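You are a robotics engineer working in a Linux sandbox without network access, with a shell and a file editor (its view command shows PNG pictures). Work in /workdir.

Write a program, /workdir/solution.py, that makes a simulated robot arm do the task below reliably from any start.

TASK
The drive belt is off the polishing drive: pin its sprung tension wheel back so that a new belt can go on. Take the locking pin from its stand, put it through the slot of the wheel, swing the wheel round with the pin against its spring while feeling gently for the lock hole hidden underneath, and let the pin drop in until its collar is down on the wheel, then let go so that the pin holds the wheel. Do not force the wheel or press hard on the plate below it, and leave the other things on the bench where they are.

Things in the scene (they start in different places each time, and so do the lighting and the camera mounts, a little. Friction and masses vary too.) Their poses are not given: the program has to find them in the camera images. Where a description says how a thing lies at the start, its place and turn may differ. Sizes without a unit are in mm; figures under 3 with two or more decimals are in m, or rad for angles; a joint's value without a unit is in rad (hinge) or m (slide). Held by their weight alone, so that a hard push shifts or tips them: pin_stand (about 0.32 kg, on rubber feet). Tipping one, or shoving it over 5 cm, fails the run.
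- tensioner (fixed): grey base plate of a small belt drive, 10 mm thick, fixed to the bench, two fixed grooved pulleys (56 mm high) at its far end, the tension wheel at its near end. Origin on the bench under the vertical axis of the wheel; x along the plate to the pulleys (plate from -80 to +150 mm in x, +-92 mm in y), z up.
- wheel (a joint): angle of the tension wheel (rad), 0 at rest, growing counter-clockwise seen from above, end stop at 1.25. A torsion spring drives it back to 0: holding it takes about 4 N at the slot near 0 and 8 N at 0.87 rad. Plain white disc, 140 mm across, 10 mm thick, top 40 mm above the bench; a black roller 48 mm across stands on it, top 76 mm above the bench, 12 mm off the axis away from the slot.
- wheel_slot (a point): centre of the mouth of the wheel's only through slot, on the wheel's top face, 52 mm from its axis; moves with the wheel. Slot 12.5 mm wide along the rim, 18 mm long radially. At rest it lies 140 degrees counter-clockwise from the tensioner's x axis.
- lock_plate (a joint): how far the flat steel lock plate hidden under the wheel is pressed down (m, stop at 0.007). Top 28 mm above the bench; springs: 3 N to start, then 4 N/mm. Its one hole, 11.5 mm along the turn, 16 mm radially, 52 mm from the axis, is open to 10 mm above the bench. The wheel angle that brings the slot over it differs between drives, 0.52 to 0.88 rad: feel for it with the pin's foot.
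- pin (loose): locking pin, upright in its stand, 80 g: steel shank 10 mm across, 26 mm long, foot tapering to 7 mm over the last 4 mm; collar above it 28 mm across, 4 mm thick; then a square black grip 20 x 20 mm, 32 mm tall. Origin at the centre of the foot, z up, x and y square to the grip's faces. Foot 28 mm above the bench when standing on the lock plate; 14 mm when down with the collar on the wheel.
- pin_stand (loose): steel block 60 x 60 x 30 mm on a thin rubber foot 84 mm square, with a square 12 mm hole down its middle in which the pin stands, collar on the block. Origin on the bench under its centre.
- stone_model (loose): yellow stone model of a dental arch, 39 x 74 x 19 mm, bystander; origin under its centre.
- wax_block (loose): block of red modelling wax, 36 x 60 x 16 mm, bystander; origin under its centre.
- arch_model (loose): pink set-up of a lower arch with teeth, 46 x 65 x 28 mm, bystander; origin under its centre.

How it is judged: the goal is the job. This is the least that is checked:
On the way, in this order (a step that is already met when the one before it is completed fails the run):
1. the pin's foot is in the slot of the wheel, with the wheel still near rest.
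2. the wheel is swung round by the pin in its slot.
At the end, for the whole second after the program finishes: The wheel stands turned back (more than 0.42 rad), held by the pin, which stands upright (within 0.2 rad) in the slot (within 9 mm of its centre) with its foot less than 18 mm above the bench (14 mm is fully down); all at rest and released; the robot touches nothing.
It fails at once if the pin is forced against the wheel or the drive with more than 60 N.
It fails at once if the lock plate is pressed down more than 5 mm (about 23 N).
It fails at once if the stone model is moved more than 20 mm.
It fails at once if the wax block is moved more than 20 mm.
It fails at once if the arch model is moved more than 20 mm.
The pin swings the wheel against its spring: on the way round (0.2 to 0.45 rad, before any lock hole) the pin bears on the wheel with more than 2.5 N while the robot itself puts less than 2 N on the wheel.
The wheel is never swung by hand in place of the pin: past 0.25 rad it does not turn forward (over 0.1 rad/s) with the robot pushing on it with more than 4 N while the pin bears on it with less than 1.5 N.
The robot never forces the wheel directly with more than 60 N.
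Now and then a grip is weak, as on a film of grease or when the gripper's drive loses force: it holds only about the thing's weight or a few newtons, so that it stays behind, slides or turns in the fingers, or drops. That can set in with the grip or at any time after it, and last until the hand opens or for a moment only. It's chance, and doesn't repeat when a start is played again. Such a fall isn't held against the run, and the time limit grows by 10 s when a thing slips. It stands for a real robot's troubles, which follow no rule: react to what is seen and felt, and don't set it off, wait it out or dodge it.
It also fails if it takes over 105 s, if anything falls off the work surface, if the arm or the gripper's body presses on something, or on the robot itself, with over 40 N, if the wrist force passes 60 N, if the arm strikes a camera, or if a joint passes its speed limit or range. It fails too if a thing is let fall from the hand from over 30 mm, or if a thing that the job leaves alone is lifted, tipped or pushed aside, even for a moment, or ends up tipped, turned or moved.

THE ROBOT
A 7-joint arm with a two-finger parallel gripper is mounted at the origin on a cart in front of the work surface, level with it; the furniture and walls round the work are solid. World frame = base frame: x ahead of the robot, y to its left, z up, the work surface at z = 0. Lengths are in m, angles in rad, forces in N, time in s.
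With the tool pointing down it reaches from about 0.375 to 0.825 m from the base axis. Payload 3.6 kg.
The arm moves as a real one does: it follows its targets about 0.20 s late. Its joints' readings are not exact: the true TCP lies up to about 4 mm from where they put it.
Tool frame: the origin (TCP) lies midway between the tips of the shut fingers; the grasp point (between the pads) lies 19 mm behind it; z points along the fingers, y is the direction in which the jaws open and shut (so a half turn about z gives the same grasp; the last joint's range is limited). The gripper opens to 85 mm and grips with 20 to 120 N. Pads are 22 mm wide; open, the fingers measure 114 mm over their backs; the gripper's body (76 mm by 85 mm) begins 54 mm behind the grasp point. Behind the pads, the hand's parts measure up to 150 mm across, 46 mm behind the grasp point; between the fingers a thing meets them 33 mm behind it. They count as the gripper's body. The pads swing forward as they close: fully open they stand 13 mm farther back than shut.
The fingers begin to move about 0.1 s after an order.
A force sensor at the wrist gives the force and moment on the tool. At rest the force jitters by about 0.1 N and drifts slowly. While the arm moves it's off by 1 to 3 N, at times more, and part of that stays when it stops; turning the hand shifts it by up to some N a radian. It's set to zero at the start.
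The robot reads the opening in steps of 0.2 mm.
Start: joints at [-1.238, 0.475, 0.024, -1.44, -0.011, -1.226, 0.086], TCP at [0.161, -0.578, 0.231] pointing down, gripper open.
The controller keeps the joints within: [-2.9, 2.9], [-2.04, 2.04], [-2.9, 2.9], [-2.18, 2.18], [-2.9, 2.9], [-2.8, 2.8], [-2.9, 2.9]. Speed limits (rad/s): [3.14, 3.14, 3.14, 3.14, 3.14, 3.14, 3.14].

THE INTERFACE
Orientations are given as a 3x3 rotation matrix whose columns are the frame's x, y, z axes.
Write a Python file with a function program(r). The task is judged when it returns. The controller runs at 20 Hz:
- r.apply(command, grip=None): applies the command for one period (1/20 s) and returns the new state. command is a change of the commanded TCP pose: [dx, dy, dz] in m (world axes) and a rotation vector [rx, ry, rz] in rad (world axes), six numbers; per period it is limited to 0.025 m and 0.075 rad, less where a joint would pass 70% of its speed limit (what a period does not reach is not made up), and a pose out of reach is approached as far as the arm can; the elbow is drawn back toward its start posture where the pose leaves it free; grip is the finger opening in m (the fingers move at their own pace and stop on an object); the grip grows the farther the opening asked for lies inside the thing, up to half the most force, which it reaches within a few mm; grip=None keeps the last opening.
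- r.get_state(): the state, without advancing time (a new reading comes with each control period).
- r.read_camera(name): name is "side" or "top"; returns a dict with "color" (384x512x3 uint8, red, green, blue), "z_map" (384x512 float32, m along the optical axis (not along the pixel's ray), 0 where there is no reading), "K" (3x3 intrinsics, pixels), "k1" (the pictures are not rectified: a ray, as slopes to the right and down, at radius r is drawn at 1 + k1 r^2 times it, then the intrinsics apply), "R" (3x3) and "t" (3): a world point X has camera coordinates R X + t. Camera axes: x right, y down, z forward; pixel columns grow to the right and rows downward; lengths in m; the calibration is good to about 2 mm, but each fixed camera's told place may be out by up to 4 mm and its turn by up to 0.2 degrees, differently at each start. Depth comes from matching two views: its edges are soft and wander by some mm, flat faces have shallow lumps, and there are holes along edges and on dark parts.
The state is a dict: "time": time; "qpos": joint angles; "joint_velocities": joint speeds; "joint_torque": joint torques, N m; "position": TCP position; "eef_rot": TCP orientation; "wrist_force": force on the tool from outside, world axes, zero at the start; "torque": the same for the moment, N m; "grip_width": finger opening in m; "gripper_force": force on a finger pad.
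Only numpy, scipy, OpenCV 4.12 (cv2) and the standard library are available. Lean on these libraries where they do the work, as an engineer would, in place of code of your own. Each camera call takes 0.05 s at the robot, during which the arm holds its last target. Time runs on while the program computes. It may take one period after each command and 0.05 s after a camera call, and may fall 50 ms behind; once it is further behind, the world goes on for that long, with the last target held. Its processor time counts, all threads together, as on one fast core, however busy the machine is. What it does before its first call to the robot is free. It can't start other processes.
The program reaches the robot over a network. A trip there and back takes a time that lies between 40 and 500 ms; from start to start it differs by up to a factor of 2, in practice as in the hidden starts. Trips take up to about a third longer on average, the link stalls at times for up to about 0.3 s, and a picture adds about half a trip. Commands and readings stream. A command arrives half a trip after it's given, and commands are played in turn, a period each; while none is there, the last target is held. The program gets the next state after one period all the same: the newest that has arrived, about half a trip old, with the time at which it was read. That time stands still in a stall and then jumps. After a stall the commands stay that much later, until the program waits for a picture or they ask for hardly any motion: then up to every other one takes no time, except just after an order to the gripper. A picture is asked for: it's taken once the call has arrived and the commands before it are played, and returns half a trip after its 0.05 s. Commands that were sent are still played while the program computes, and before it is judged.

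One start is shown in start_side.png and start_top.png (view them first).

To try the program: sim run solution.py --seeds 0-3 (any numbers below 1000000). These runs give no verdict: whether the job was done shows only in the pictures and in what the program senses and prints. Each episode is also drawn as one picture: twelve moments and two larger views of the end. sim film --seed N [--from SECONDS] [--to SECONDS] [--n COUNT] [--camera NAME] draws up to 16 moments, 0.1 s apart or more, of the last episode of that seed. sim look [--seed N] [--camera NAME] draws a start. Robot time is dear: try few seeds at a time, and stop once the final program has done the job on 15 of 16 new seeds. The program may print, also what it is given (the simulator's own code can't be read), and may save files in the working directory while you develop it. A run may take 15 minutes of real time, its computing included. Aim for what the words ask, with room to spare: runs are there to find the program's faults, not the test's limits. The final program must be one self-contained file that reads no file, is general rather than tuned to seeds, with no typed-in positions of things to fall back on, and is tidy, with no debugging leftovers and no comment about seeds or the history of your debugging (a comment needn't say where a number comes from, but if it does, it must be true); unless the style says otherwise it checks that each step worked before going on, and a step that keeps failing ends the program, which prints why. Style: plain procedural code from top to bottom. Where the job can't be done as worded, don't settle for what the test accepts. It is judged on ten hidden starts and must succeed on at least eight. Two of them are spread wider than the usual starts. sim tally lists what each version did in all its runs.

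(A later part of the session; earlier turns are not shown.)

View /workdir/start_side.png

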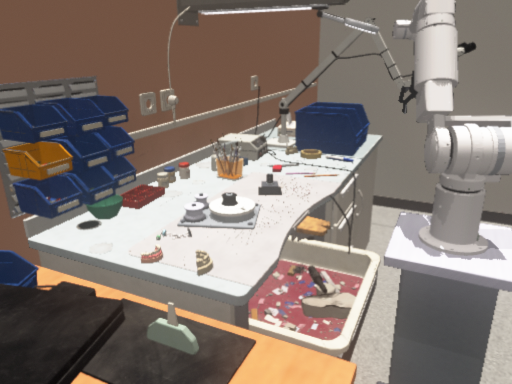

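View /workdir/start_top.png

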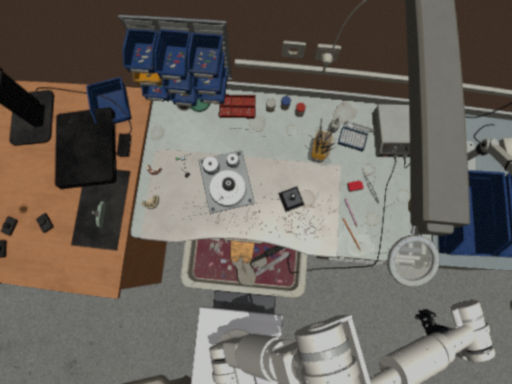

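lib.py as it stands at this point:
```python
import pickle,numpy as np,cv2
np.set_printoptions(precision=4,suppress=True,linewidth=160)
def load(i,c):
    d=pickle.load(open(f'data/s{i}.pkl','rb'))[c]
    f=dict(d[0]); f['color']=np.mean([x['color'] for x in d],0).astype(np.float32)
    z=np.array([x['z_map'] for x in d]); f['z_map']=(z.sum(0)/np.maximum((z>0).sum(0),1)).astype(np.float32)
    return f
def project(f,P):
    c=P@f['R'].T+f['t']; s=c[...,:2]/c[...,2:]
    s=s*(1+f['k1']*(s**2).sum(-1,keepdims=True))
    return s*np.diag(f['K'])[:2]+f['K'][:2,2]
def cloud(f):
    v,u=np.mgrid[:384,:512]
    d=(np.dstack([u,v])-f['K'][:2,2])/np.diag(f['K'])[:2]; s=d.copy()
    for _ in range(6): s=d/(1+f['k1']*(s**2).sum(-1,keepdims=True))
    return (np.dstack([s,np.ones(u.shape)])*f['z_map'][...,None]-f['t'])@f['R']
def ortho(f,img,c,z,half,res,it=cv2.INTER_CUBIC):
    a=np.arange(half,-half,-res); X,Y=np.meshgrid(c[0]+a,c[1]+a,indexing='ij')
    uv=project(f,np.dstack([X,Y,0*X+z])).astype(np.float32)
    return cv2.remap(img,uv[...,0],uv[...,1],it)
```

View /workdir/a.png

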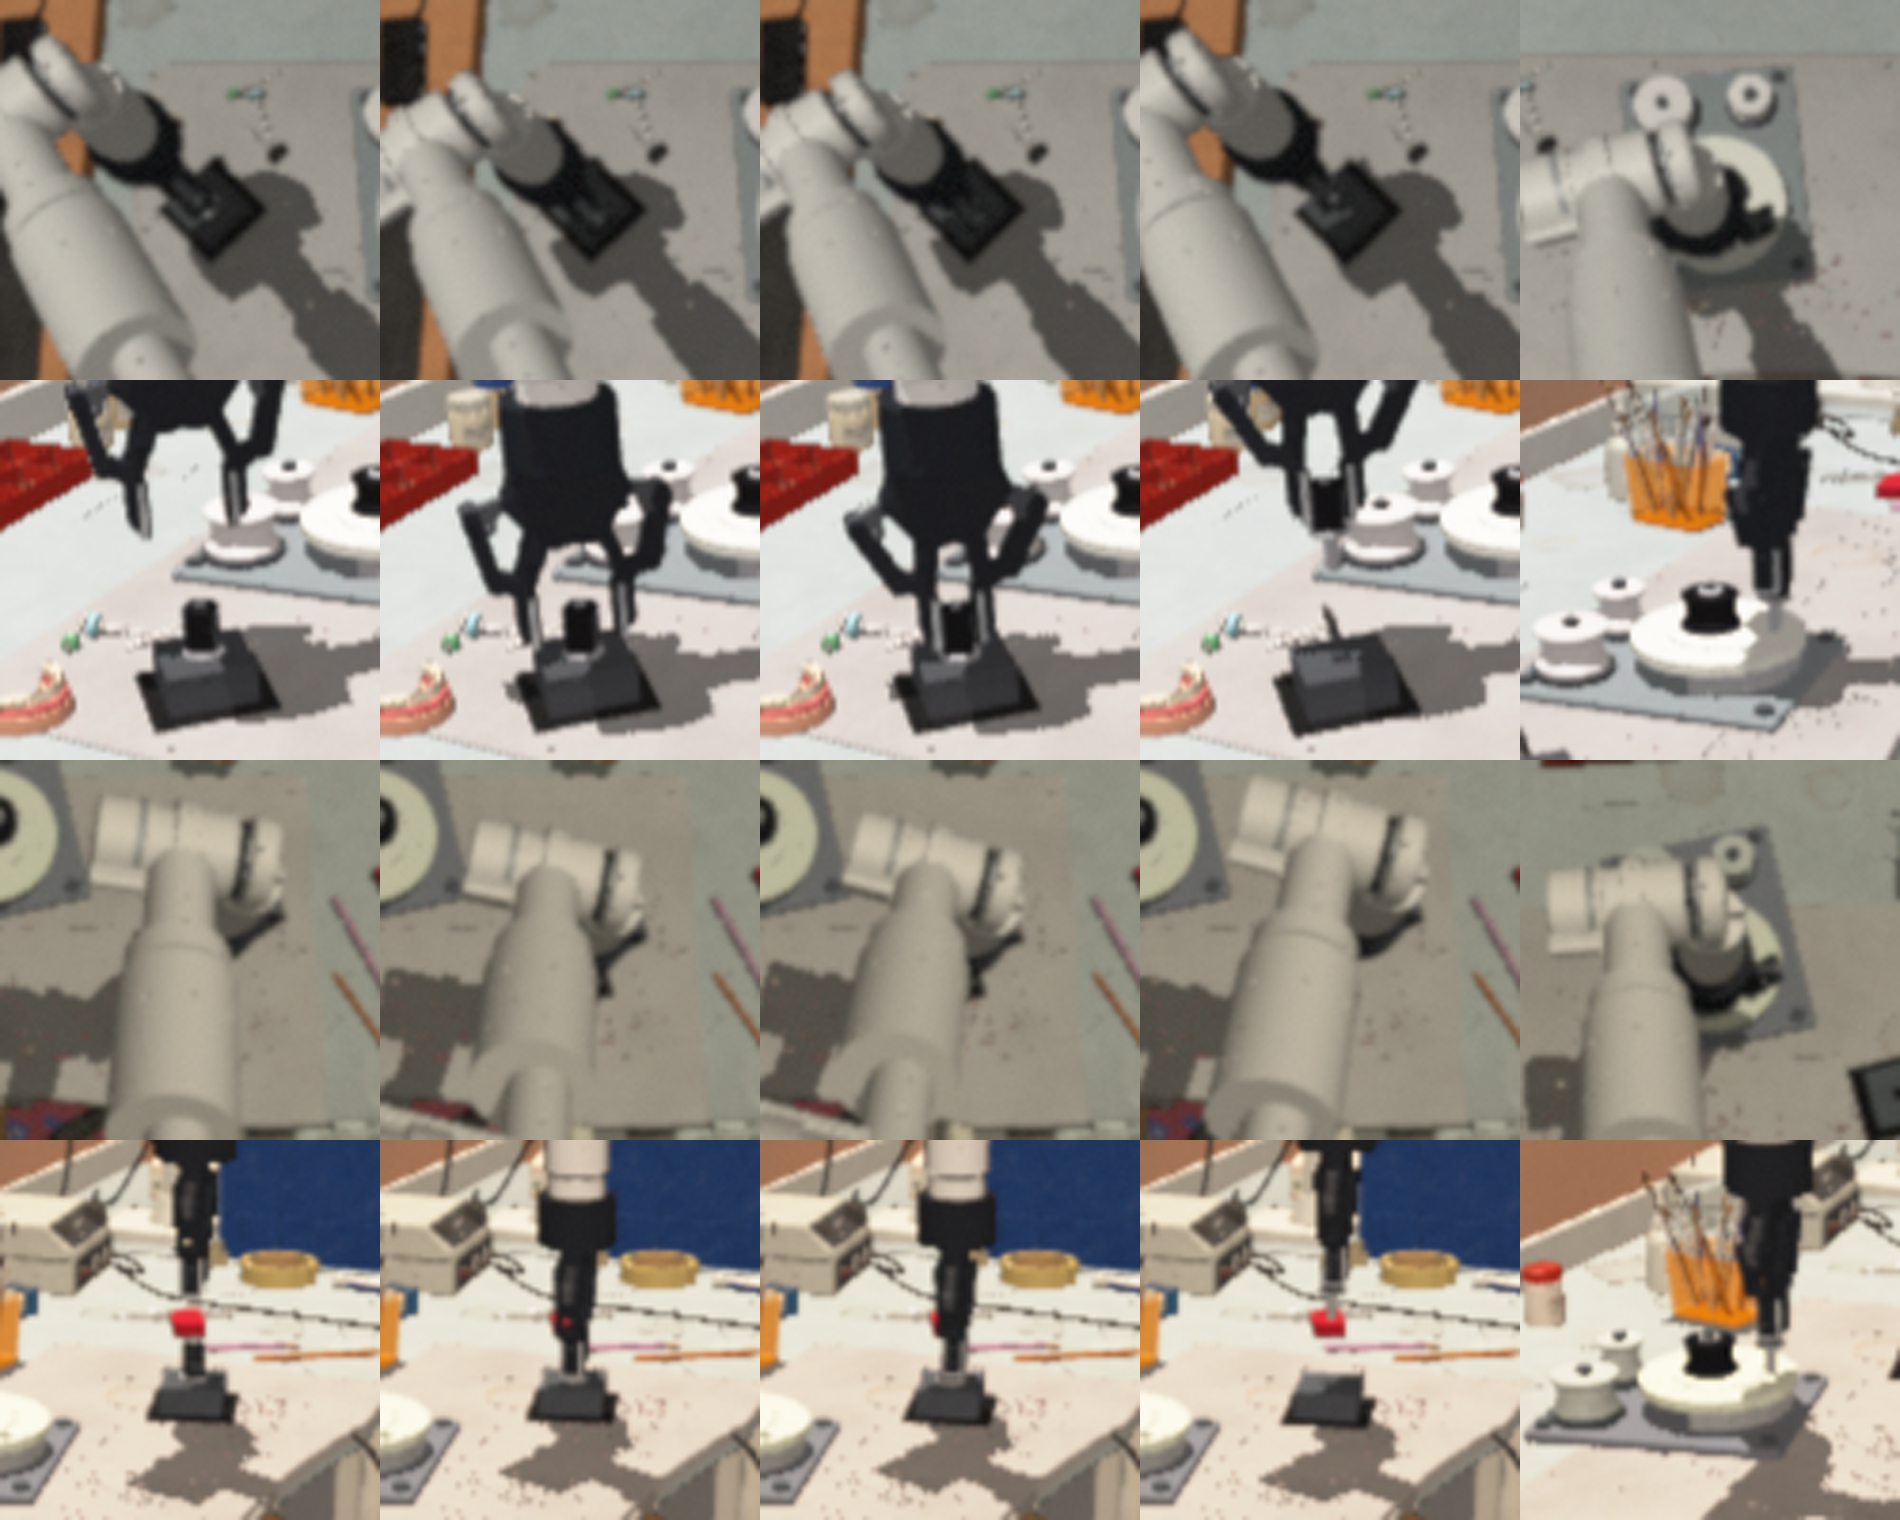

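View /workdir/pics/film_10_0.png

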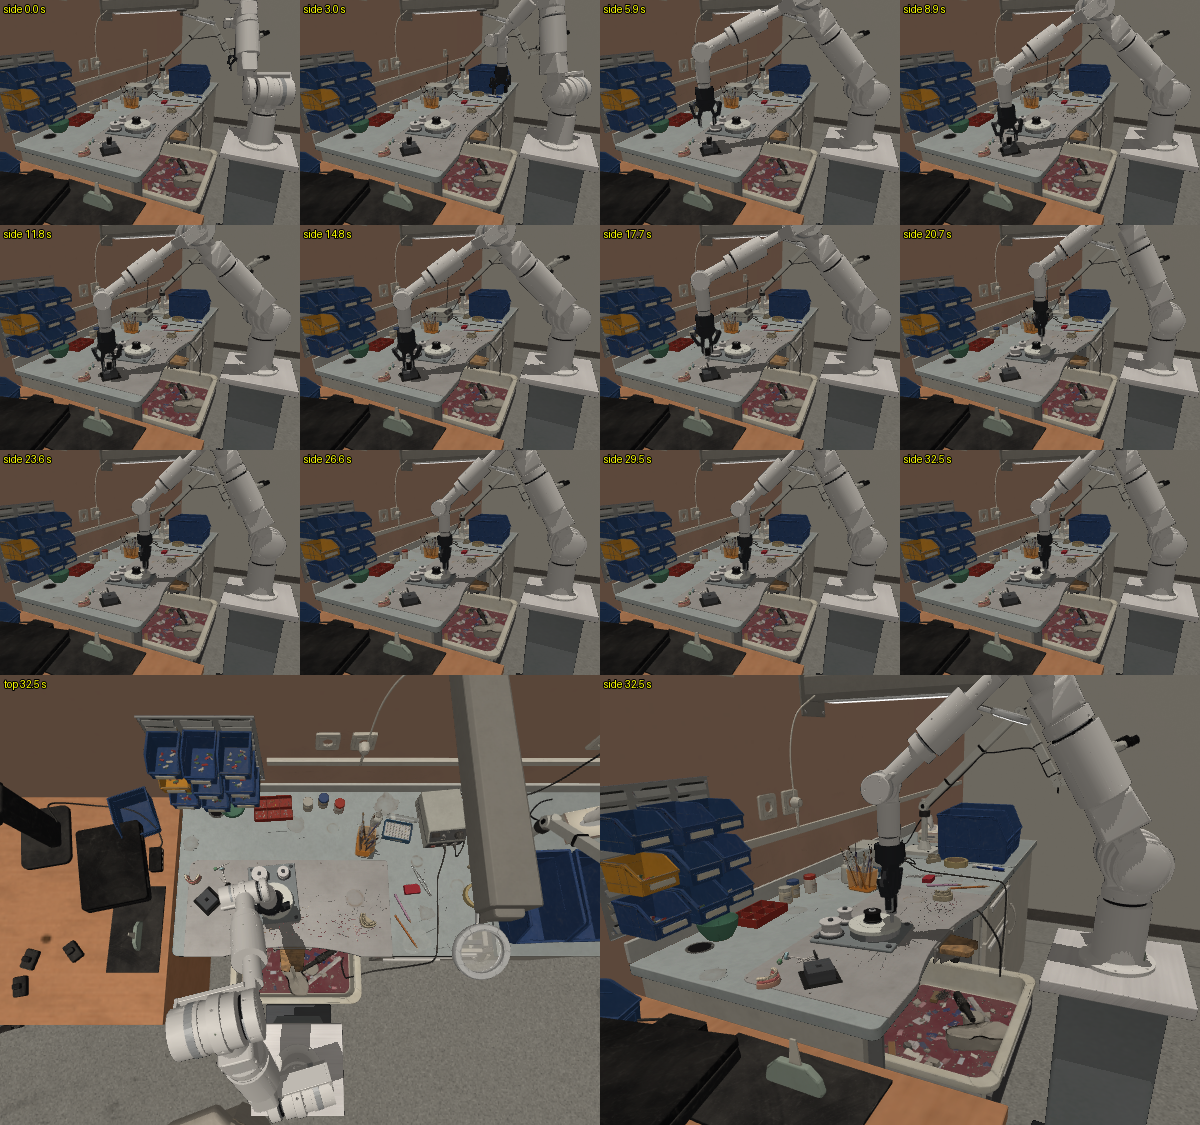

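```bash
cd /workdir; cat > l2.py <<'E'
from lib import *
from scipy.spatial.transform import Rotation as Ro
np.set_printoptions(precision=2,floatmode='fixed',linewidth=200)
for n,a,b in ((595,198,232),(686,152,176),(686,462,492)):
    o,L,pics=pickle.load(open(f'data/e{n}.pkl','rb'))
    s0=L[a][4];print(s0['qpos'])
    for i in range(a,b):
        t,p,R,g,s=L[i]
        print(i,(s['position']-s0['position'])*1000,(s['qpos']-s0['qpos'])*1000,Ro.from_matrix(s['eef_rot']@R.T).as_rotvec()*1000,s['wrist_force']-s0['wrist_force'],s['torque']-s0['torque'],round(s['grip_width']*1000,2),round(s['gripper_force'],3))
E
python3 l2.py
```

```text
[ 0.53  0.82  0.08 -1.34 -0.07 -0.98  1.41]
198 [0.00 0.00 0.00] [0.00 0.00 0.00 0.00 0.00 0.00 0.00] [ 0.32  2.30 -2.50] [0.00 0.00 0.00] [0.00 0.00 0.00] 33.3 0.0
199 [ 0.01 -0.04 -0.02] [ 0.14  0.08 -0.31  0.07  0.24  0.00 -0.12] [ 0.28  2.31 -2.59] [-0.07 -0.10  0.08] [ 0.01 -0.00  0.01] 32.75 0.0
200 [ 0.02 -0.03 -0.02] [ 0.33  0.15 -0.63  0.20  0.47 -0.04 -0.33] [ 0.24  2.30 -2.54] [ 0.08 -0.05  0.01] [ 0.01  0.01 -0.00] 32.38 0.0
201 [ 0.02 -0.03 -0.00] [ 0.49  0.16 -0.88  0.26  0.67 -0.09 -0.50] [ 0.23  2.29 -2.50] [-0.03 -0.03 -0.06] [ 0.00  0.01 -0.00] 32.02 0.0
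202 [-0.02  0.01 -0.02] [ 0.69  0.22 -1.16  0.31  1.01 -0.08 -0.67] [ 0.28  2.36 -2.52] [ 0.03 -0.09 -0.05] [-0.02  0.03 -0.01] 31.65 0.082
203 [-0.22 -0.26  0.01] [ 0.80  0.24 -1.54  0.42  1.24 -1.11 -0.90] [-0.35  3.09 -2.56] [-0.49  0.09 -0.13] [-0.00  0.01  0.01] 31.28 0.004
204 [-0.32 -0.30  0.00] [ 0.99  0.30 -1.82  0.48  1.50 -1.44 -1.02] [-0.54  3.37 -2.59] [-0.16 -0.10 -0.03] [-0.02  0.02 -0.00] 30.91 0.088
205 [-0.61 -0.50 -0.03] [ 1.14  0.37 -2.06  0.52  1.72 -2.49 -1.19] [-1.18  4.28 -2.56] [-0.22  0.37 -0.29] [-0.00  0.00  0.01] 30.36 0.006
206 [-0.67 -0.56 -0.01] [ 1.25  0.39 -2.31  0.62  1.96 -2.83 -1.36] [-1.32  4.51 -2.59] [-0.00 -0.05 -0.02] [-0.02  0.01  0.01] 29.99 0.102
207 [-0.87 -0.73  0.00] [ 1.38  0.41 -2.56  0.66  2.12 -3.63 -1.51] [-1.82  5.12 -2.56] [0.21 0.21 0.30] [-0.03  0.01 -0.00] 29.62 0.09
208 [-1.02 -0.85 -0.03] [ 1.48  0.48 -2.80  0.70  2.37 -4.16 -1.61] [-2.13  5.62 -2.66] [-0.02 -0.06 -0.04] [-0.01  0.00 -0.00] 29.26 0.057
209 [-1.06 -0.85 -0.00] [ 1.69  0.49 -3.07  0.77  2.56 -4.33 -1.76] [-2.23  5.70 -2.60] [-0.57 -0.79  0.60] [-0.11  0.11  0.00] 28.89 0.443
210 [-0.95 -0.94  0.03] [ 1.79  0.45 -3.50  0.75  2.75 -4.04 -1.83] [-2.20  5.38 -2.82] [-1.30 -1.21  1.16] [-0.17  0.16 -0.00] 28.52 0.553
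211 [-0.79 -0.96 -0.00] [ 1.74  0.50 -3.69  0.74  2.92 -3.51 -2.06] [-1.93  5.02 -2.87] [-1.46 -0.99  1.99] [-0.24  0.27 -0.02] 28.15 1.005
212 [-0.51 -1.11  0.04] [ 1.47  0.45 -3.98  0.73  3.21 -2.90 -2.15] [-1.53  4.51 -3.40] [-1.20 -0.98  1.36] [-0.17  0.18 -0.00] 27.6 0.671
213 [-0.15 -1.24  0.03] [ 1.06  0.48 -4.15  0.78  3.50 -2.08 -2.43] [-0.95  3.91 -3.82] [-0.93 -0.89  0.77] [-0.14  0.17 -0.01] 27.23 0.547
214 [ 0.19 -1.43  0.12] [ 0.63  0.45 -4.32  1.01  3.71 -1.77 -2.55] [-0.60  3.49 -4.38] [-0.92 -1.04  1.40] [-0.16  0.19 -0.00] 26.86 0.636
215 [ 0.48 -1.76  0.14] [ 0.21  0.52 -4.62  1.16  3.89 -1.62 -2.69] [-0.52  3.27 -4.97] [-1.01 -1.42  1.32] [-0.18  0.23 -0.01] 26.5 0.747
216 [ 0.72 -2.00  0.20] [-0.21  0.48 -4.75  1.25  4.05 -1.47 -2.81] [-0.34  3.06 -5.45] [-1.18 -1.38  1.55] [-0.20  0.24 -0.01] 26.13 0.832
217 [ 1.12 -2.49  0.19] [-0.96  0.55 -5.03  1.35  4.25 -1.16 -2.97] [-0.18  2.79 -6.35] [-1.04 -0.66  1.56] [-0.18  0.22 -0.00] 25.58 0.758
218 [ 1.39 -2.87  0.08] [-1.55  0.74 -5.21  1.41  4.43 -0.92 -3.02] [-0.09  2.72 -7.11] [-0.74 -1.13  1.20] [-0.16  0.19 -0.01] 25.21 0.637
219 [ 1.72 -3.33 -0.07] [-2.27  0.99 -5.44  1.48  4.71 -0.58 -3.21] [ 0.06  2.66 -7.96] [-0.60 -0.63  0.72] [-0.07  0.14 -0.01] 24.84 0.389
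220 [ 1.63 -3.31 -0.15] [-1.71  1.11 -5.93  1.38  4.63 -0.49 -3.32] [-0.37  2.54 -7.58] [-1.67 -2.08  2.08] [-0.38  0.31 -0.01] 24.47 1.224
221 [ 1.48 -3.01 -0.07] [-0.80  1.04 -6.38  1.39  4.58 -0.46 -3.41] [-0.63  2.26 -6.86] [-0.50 -3.09  1.65] [-0.55  0.10 -0.01] 24.1 3.91
222 [ 1.46 -2.92 -0.02] [-0.13  1.08 -6.98  1.50  4.53 -0.44 -3.50] [-0.98  1.94 -6.48] [-0.02 -3.32  1.53] [-0.60  0.04 -0.01] 23.74 7.982
223 [ 1.38 -2.53  0.03] [ 0.51  1.13 -7.08  1.72  4.54 -0.41 -3.59] [-0.93  1.73 -5.83] [ 0.65 -2.87  0.73] [-0.52 -0.09 -0.02] 23.55 12.752
224 [ 1.02 -1.73  0.05] [ 1.51  1.13 -6.95  1.86  4.88 -0.36 -3.78] [-0.51  1.79 -4.75] [ 0.06 -1.73  0.92] [-0.39 -0.04  0.00] 23.18 18.212
225 [ 0.83 -1.36  0.09] [ 2.14  1.11 -7.00  1.94  4.94 -0.43 -3.86] [-0.49  1.78 -4.11] [ 0.49 -2.66  0.77] [-0.53 -0.15 -0.01] 23.0 23.771
226 [ 0.65 -0.90  0.11] [ 2.77  1.10 -7.00  1.99  5.11 -0.29 -4.01] [-0.25  1.70 -3.43] [ 0.67 -2.51  0.70] [-0.48 -0.14 -0.00] 22.63 30.011
227 [ 0.54 -0.68  0.15] [ 3.17  1.07 -7.12  2.07  5.24 -0.35 -4.10] [-0.22  1.67 -3.09] [ 0.63 -2.78  0.86] [-0.53 -0.14 -0.01] 22.45 36.103
228 [ 0.46 -0.51  0.19] [ 3.56  1.06 -7.36  2.13  5.54 -0.33 -4.17] [-0.12  1.64 -2.96] [ 0.78 -2.88  1.03] [-0.50 -0.16 -0.01] 22.08 42.909
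229 [ 0.40 -0.44  0.19] [ 3.87  1.06 -7.58  2.14  5.58 -0.35 -4.39] [-0.24  1.60 -2.61] [ 0.72 -2.95  1.37] [-0.53 -0.17 -0.01] 21.9 49.618
230 [ 0.42 -0.43  0.21] [ 4.03  1.07 -7.69  2.14  5.40 -0.32 -4.43] [-0.42  1.45 -2.38] [ 0.80 -2.95  1.65] [-0.55 -0.17 -0.01] 21.53 56.668
231 [ 0.41 -0.45  0.23] [ 4.24  1.05 -7.84  2.11  5.17 -0.35 -4.54] [-0.69  1.32 -2.04] [ 0.68 -2.96  1.71] [-0.55 -0.16 -0.03] 21.53 58.549
[-0.31  0.66  0.05 -1.69 -0.04 -0.80 -0.51]
152 [0.00 0.00 0.00] [0.00 0.00 0.00 0.00 0.00 0.00 0.00] [-1.87  1.26 -2.53] [0.00 0.00 0.00] [0.00 0.00 0.00] 42.32 0.0
153 [-0.00 -0.00 -0.01] [ 0.76  0.21 -1.11  0.28  0.92 -0.02 -0.76] [-1.88  1.26 -2.54] [-0.10 -0.01  0.03] [ 0.00 -0.00 -0.00] 41.77 0.0
154 [ 0.02  0.02 -0.01] [ 1.53  0.38 -2.19  0.57  1.84 -0.06 -1.58] [-1.88  1.22 -2.46] [-0.04 -0.01  0.05] [-0.00  0.00 -0.01] 41.4 0.0
155 [-0.00  0.00 -0.01] [ 2.24  0.58 -3.27  0.86  2.73 -0.15 -2.27] [-1.89  1.27 -2.54] [ 0.13 -0.11  0.01] [-0.04 -0.01 -0.00] 41.03 0.138
156 [ 0.06 -0.15  0.06] [ 2.85  0.69 -4.38  1.20  3.47 -0.04 -3.03] [-2.10  1.02 -2.57] [-0.14 -0.47  0.32] [-0.10 -0.01  0.00] 40.66 0.297
157 [ 0.06 -0.32  0.06] [ 3.13  0.87 -5.13  1.47  3.98 -0.01 -3.55] [-2.21  0.95 -2.73] [ 0.18 -0.45  0.39] [-0.07 -0.02  0.00] 40.48 0.171
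158 [ 0.05 -0.54  0.11] [ 3.46  1.01 -6.27  1.87  5.15 -0.01 -4.38] [-2.12  0.72 -3.30] [ 0.19 -0.15 -0.02] [-0.04 -0.05  0.00] 39.93 0.107
159 [-0.04 -0.77  0.09] [ 3.81  1.22 -7.40  2.12  6.08 -0.02 -5.22] [-2.14  0.72 -3.66] [ 0.28 -0.04  0.28] [-0.08 -0.07  0.01] 39.38 0.271
160 [-0.14 -0.92  0.06] [ 4.03  1.42 -8.21  2.35  6.88 -0.13 -5.79] [-2.02  0.81 -4.07] [ 0.08 -0.11  0.10] [-0.04 -0.06  0.01] 39.19 0.137
161 [-0.30 -1.15  0.06] [ 4.36  1.61 -9.34  2.62  7.81 -0.38 -6.60] [-1.99  1.01 -4.48] [ 0.62 -0.31  0.20] [-0.07 -0.06  0.01] 38.64 0.252
162 [-0.42 -1.29  0.03] [  4.67   1.75 -10.25   2.75   8.61  -0.41  -7.25] [-1.95  1.08 -4.80] [ 0.68 -0.34  0.32] [-0.08 -0.08  0.01] 38.27 0.271
163 [-0.45 -1.45  0.00] [  5.02   1.98 -11.19   3.02   9.44  -0.39  -7.90] [-1.93  1.04 -5.13] [ 0.41 -0.38  0.14] [-0.07 -0.06  0.00] 37.9 0.263
164 [-0.49 -1.60  0.01] [  5.27   2.10 -11.87   3.22   9.91  -0.40  -8.29] [-2.01  1.02 -5.35] [ 0.21 -0.27  0.10] [-0.06 -0.06  0.01] 37.54 0.152
165 [-0.57 -1.46  0.03] [  6.58   2.29 -13.27   3.46  10.65  -0.79  -9.12] [-2.23  1.46 -4.85] [ 0.01 -0.98  0.43] [-0.21  0.03 -0.01] 36.98 0.493
166 [-0.51 -1.31  0.08] [  7.54   2.38 -14.22   3.71  11.35  -0.89  -9.73] [-2.31  1.45 -4.52] [-0.25 -1.36  0.88] [-0.26  0.05 -0.01] 36.62 0.571
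167 [-0.43 -1.13  0.07] [  8.50   2.54 -15.13   3.94  12.11  -0.89  -9.97] [-2.32  1.42 -4.58] [-0.27 -1.24  1.09] [-0.29  0.06 -0.01] 36.25 0.703
168 [-0.35 -1.14  0.15] [  9.31   2.64 -16.10   4.26  12.58  -0.92  -7.69] [-2.62  1.33 -7.14] [-0.32 -2.04  1.36] [-0.44  0.08 -0.00] 35.88 1.054
169 [-0.32 -1.26  0.22] [  9.99   2.74 -17.15   4.54  13.06  -0.89  -8.90] [-2.95  1.23 -6.42] [-0.47 -2.28  1.65] [-0.52  0.10 -0.01] 35.51 1.327
170 [-0.28 -1.42  0.26] [ 10.73   2.89 -17.95   4.77  12.63  -0.89  -9.92] [-3.73  1.38 -5.01] [-0.33 -2.29  1.94] [-0.56  0.12 -0.01] 35.14 1.415
171 [-0.27 -1.65  0.31] [ 11.42   3.04 -18.66   4.95  11.71  -0.92 -10.90] [-4.78  1.67 -3.27] [-0.47 -2.44  1.30] [-0.54  0.11 -0.02] 34.59 1.346
172 [-0.22 -1.73  0.34] [ 12.11   3.20 -19.36   5.17  11.46  -0.94 -11.77] [-5.38  1.80 -2.09] [-0.49 -3.70  2.18] [-0.71  0.12 -0.02] 34.22 1.678
173 [-0.15 -1.53  0.34] [ 12.74   3.33 -20.17   5.46  12.89  -1.01 -12.65] [-4.88  1.60 -2.21] [-0.50 -3.77  2.37] [-0.71  0.10 -0.01] 33.86 1.707
174 [-0.06 -1.38  0.36] [ 13.13   3.39 -20.65   5.68  13.83  -1.01 -13.14] [-4.54  1.37 -2.37] [-0.42 -3.22  2.37] [-0.62  0.10 -0.01] 33.67 1.468
175 [-0.01 -1.20  0.35] [ 13.83   3.52 -21.52   5.90  15.13  -1.01 -14.00] [-4.17  1.20 -2.41] [-0.68 -3.43  2.66] [-0.67  0.10 -0.00] 33.3 1.583
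[ 0.04  0.69  0.02 -1.51 -0.02 -0.95 -0.14]
462 [0.00 0.00 0.00] [0.00 0.00 0.00 0.00 0.00 0.00 0.00] [-2.36  1.57 -2.32] [0.00 0.00 0.00] [0.00 0.00 0.00] 19.87 57.687
463 [-0.02  0.02 -0.00] [ 0.01 -0.01 -0.00 -0.02  0.05 -0.02 -0.03] [-2.32  1.60 -2.31] [ 0.08  0.00 -0.09] [0.00 0.00 0.01] 19.87 57.688
464 [-0.01 -0.00 -0.00] [-0.01 -0.01  0.00 -0.02  0.00  0.01  0.02] [-2.36  1.57 -2.34] [ 0.05 -0.05 -0.01] [ 0.00 -0.01  0.01] 19.87 57.688
465 [-0.02  0.02  0.01] [ 0.03 -0.03 -0.01 -0.03  0.02 -0.04 -0.00] [-2.36  1.60 -2.30] [ 0.09  0.05 -0.02] [0.00 0.00 0.01] 19.87 57.688
466 [-0.01  0.01  0.01] [ 0.01 -0.03 -0.01 -0.02  0.04 -0.00  0.04] [-2.34  1.57 -2.38] [ 0.08  0.02 -0.04] [ 0.00 -0.00  0.01] 19.87 57.689
467 [0.01 0.02 0.02] [ 0.04 -0.03 -0.01  0.01  0.03  0.02  0.03] [-2.34  1.51 -2.34] [ 0.08 -0.01 -0.00] [0.00 0.00 0.00] 19.87 57.688
468 [-0.02  0.07 -0.04] [ 0.08  0.04  0.01 -0.04  0.06  0.03 -0.14] [-2.32  1.62 -2.12] [ 0.09  0.06 -0.00] [0.00 0.01 0.01] 19.87 57.689
469 [-0.02  0.02 -0.02] [ 0.06  0.03 -0.02 -0.01 -0.04 -0.03 -0.07] [-2.41  1.63 -2.17] [ 0.14  0.10 -0.06] [0.01 0.00 0.01] 19.87 57.688
470 [-0.01  0.04  0.01] [ 0.06 -0.03 -0.01 -0.02  0.04 -0.02 -0.08] [-2.34  1.58 -2.21] [0.12 0.04 0.06] [0.00 0.00 0.01] 19.87 57.689
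471 [-0.04  0.03 -0.04] [ 0.06  0.04 -0.02 -0.05  0.01 -0.02 -0.08] [-2.38  1.67 -2.19] [ 0.08 -0.01 -0.02] [ 0.01 -0.01  0.01] 19.87 57.688
472 [-0.02 -0.00 -0.01] [ 0.03 -0.00 -0.04 -0.04  0.03  0.02 -0.11] [-2.37  1.59 -2.23] [0.08 0.01 0.05] [-0.00 -0.00  0.00] 19.87 57.688
473 [-0.00  0.02  0.01] [ 0.05 -0.01 -0.02 -0.00  0.02 -0.01 -0.11] [-2.36  1.57 -2.19] [ 0.08 -0.01 -0.10] [0.00 0.00 0.01] 19.87 57.687
474 [-0.02  0.01 -0.00] [ 0.05 -0.01 -0.05 -0.02  0.03 -0.02 -0.06] [-2.37  1.60 -2.26] [ 0.36  0.19 -0.09] [ 0.01 -0.02  0.01] 19.87 57.685
475 [-0.10  0.03  0.00] [ 0.07 -0.01 -0.01 -0.00  0.02 -0.32 -0.10] [-2.38  1.88 -2.17] [ 0.69  0.03 -0.35] [-0.00 -0.13  0.01] 19.87 57.742
476 [-0.08  0.01  0.01] [ 0.06  0.01 -0.03  0.03 -0.00 -0.28 -0.12] [-2.41  1.83 -2.16] [ 0.64  0.01 -0.35] [-0.01 -0.13  0.00] 19.87 57.733
477 [-0.15  0.03  0.02] [ 0.07  0.00 -0.01  0.06 -0.00 -0.58 -0.09] [-2.41  2.08 -2.16] [ 1.47  0.19 -0.96] [-0.01 -0.31  0.00] 19.87 57.537
478 [-0.72  0.01  0.07] [ 0.06 -0.18  0.01 -0.12  0.05 -2.17 -0.09] [-2.47  3.68 -2.19] [ 2.83 -0.02 -4.84] [-0.04 -0.41  0.00] 19.87 56.984
479 [-1.95 -0.10  0.25] [-0.00 -0.57  0.01 -0.36  0.11 -5.84 -0.11] [-2.67  7.19 -2.27] [ 1.41 -0.05 -9.79] [-0.06 -0.14  0.01] 19.87 56.572
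480 [-2.83 -0.06  0.70] [ 0.01 -1.33  0.02 -0.42  0.42 -8.90 -0.04] [-2.59  9.56 -2.49] [ 1.11 -0.05 -9.96] [-0.07 -0.11 -0.00] 19.87 56.574
481 [-2.98 -0.10  1.78] [ -0.02  -2.77   0.05   0.10   0.40 -11.03  -0.16] [-2.65  9.73 -2.39] [ 0.02 -0.14 -9.98] [-0.06 -0.09  0.01] 19.87 56.582
482 [-2.57 -0.07  2.88] [  0.01  -4.00   0.04   1.09   0.41 -12.12  -0.17] [-2.62  8.59 -2.38] [  0.23  -0.23 -10.24] [-0.06 -0.11 -0.00] 19.87 56.57
483 [-1.89 -0.04  4.33] [  0.04  -5.64   0.04   2.38   0.35 -13.05  -0.18] [-2.59  6.59 -2.33] [ 1.02  0.10 -9.34] [-0.06 -0.11 -0.00] 19.87 56.572
484 [-1.41 -0.03  5.29] [  0.02  -6.73   0.03   3.23   0.39 -13.57  -0.19] [-2.51  5.18 -2.38] [ 0.71 -0.48 -9.93] [-0.06 -0.11  0.00] 19.87 56.583
485 [-1.12 -0.04  6.04] [ -0.01  -7.62   0.01   3.80   0.42 -14.09  -0.17] [-2.46  4.23 -2.47] [  1.03   0.02 -10.01] [-0.06 -0.11  0.01] 19.87 56.591
486 [-0.90  0.00  6.55] [  0.02  -8.23   0.03   4.20   0.45 -14.38  -0.18] [-2.40  3.52 -2.44] [  0.94   0.02 -10.00] [-0.06 -0.11  0.01] 19.87 56.596
487 [-0.68 -0.03  7.05] [  0.00  -8.81  -0.01   4.61   0.44 -14.70  -0.22] [-2.41  2.85 -2.45] [ 0.59 -0.11 -9.57] [-0.06 -0.11  0.01] 19.87 56.602
488 [-0.54 -0.01  7.35] [  0.03  -9.14  -0.00   4.88   0.42 -14.90  -0.21] [-2.41  2.45 -2.42] [ 0.33 -0.20 -9.69] [-0.06 -0.11  0.01] 19.87 56.605
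489 [-0.43  0.01  7.58] [  0.01  -9.41   0.05   5.09   0.40 -15.04  -0.17] [-2.37  2.12 -2.44] [ 0.19 -0.20 -9.86] [-0.05 -0.11  0.01] 19.87 56.607
490 [-0.38  0.03  7.72] [  0.04  -9.56   0.05   5.20   0.39 -15.18  -0.22] [-2.38  1.99 -2.35] [ 0.33 -0.08 -9.96] [-0.06 -0.10  0.01] 19.87 56.61
491 [-0.27  0.11  7.88] [ -0.03  -9.76   0.26   5.37   0.39 -15.24  -0.16] [-2.24  1.69 -2.31] [ 0.37 -0.09 -9.87] [-0.06 -0.11  0.01] 19.87 56.611
```

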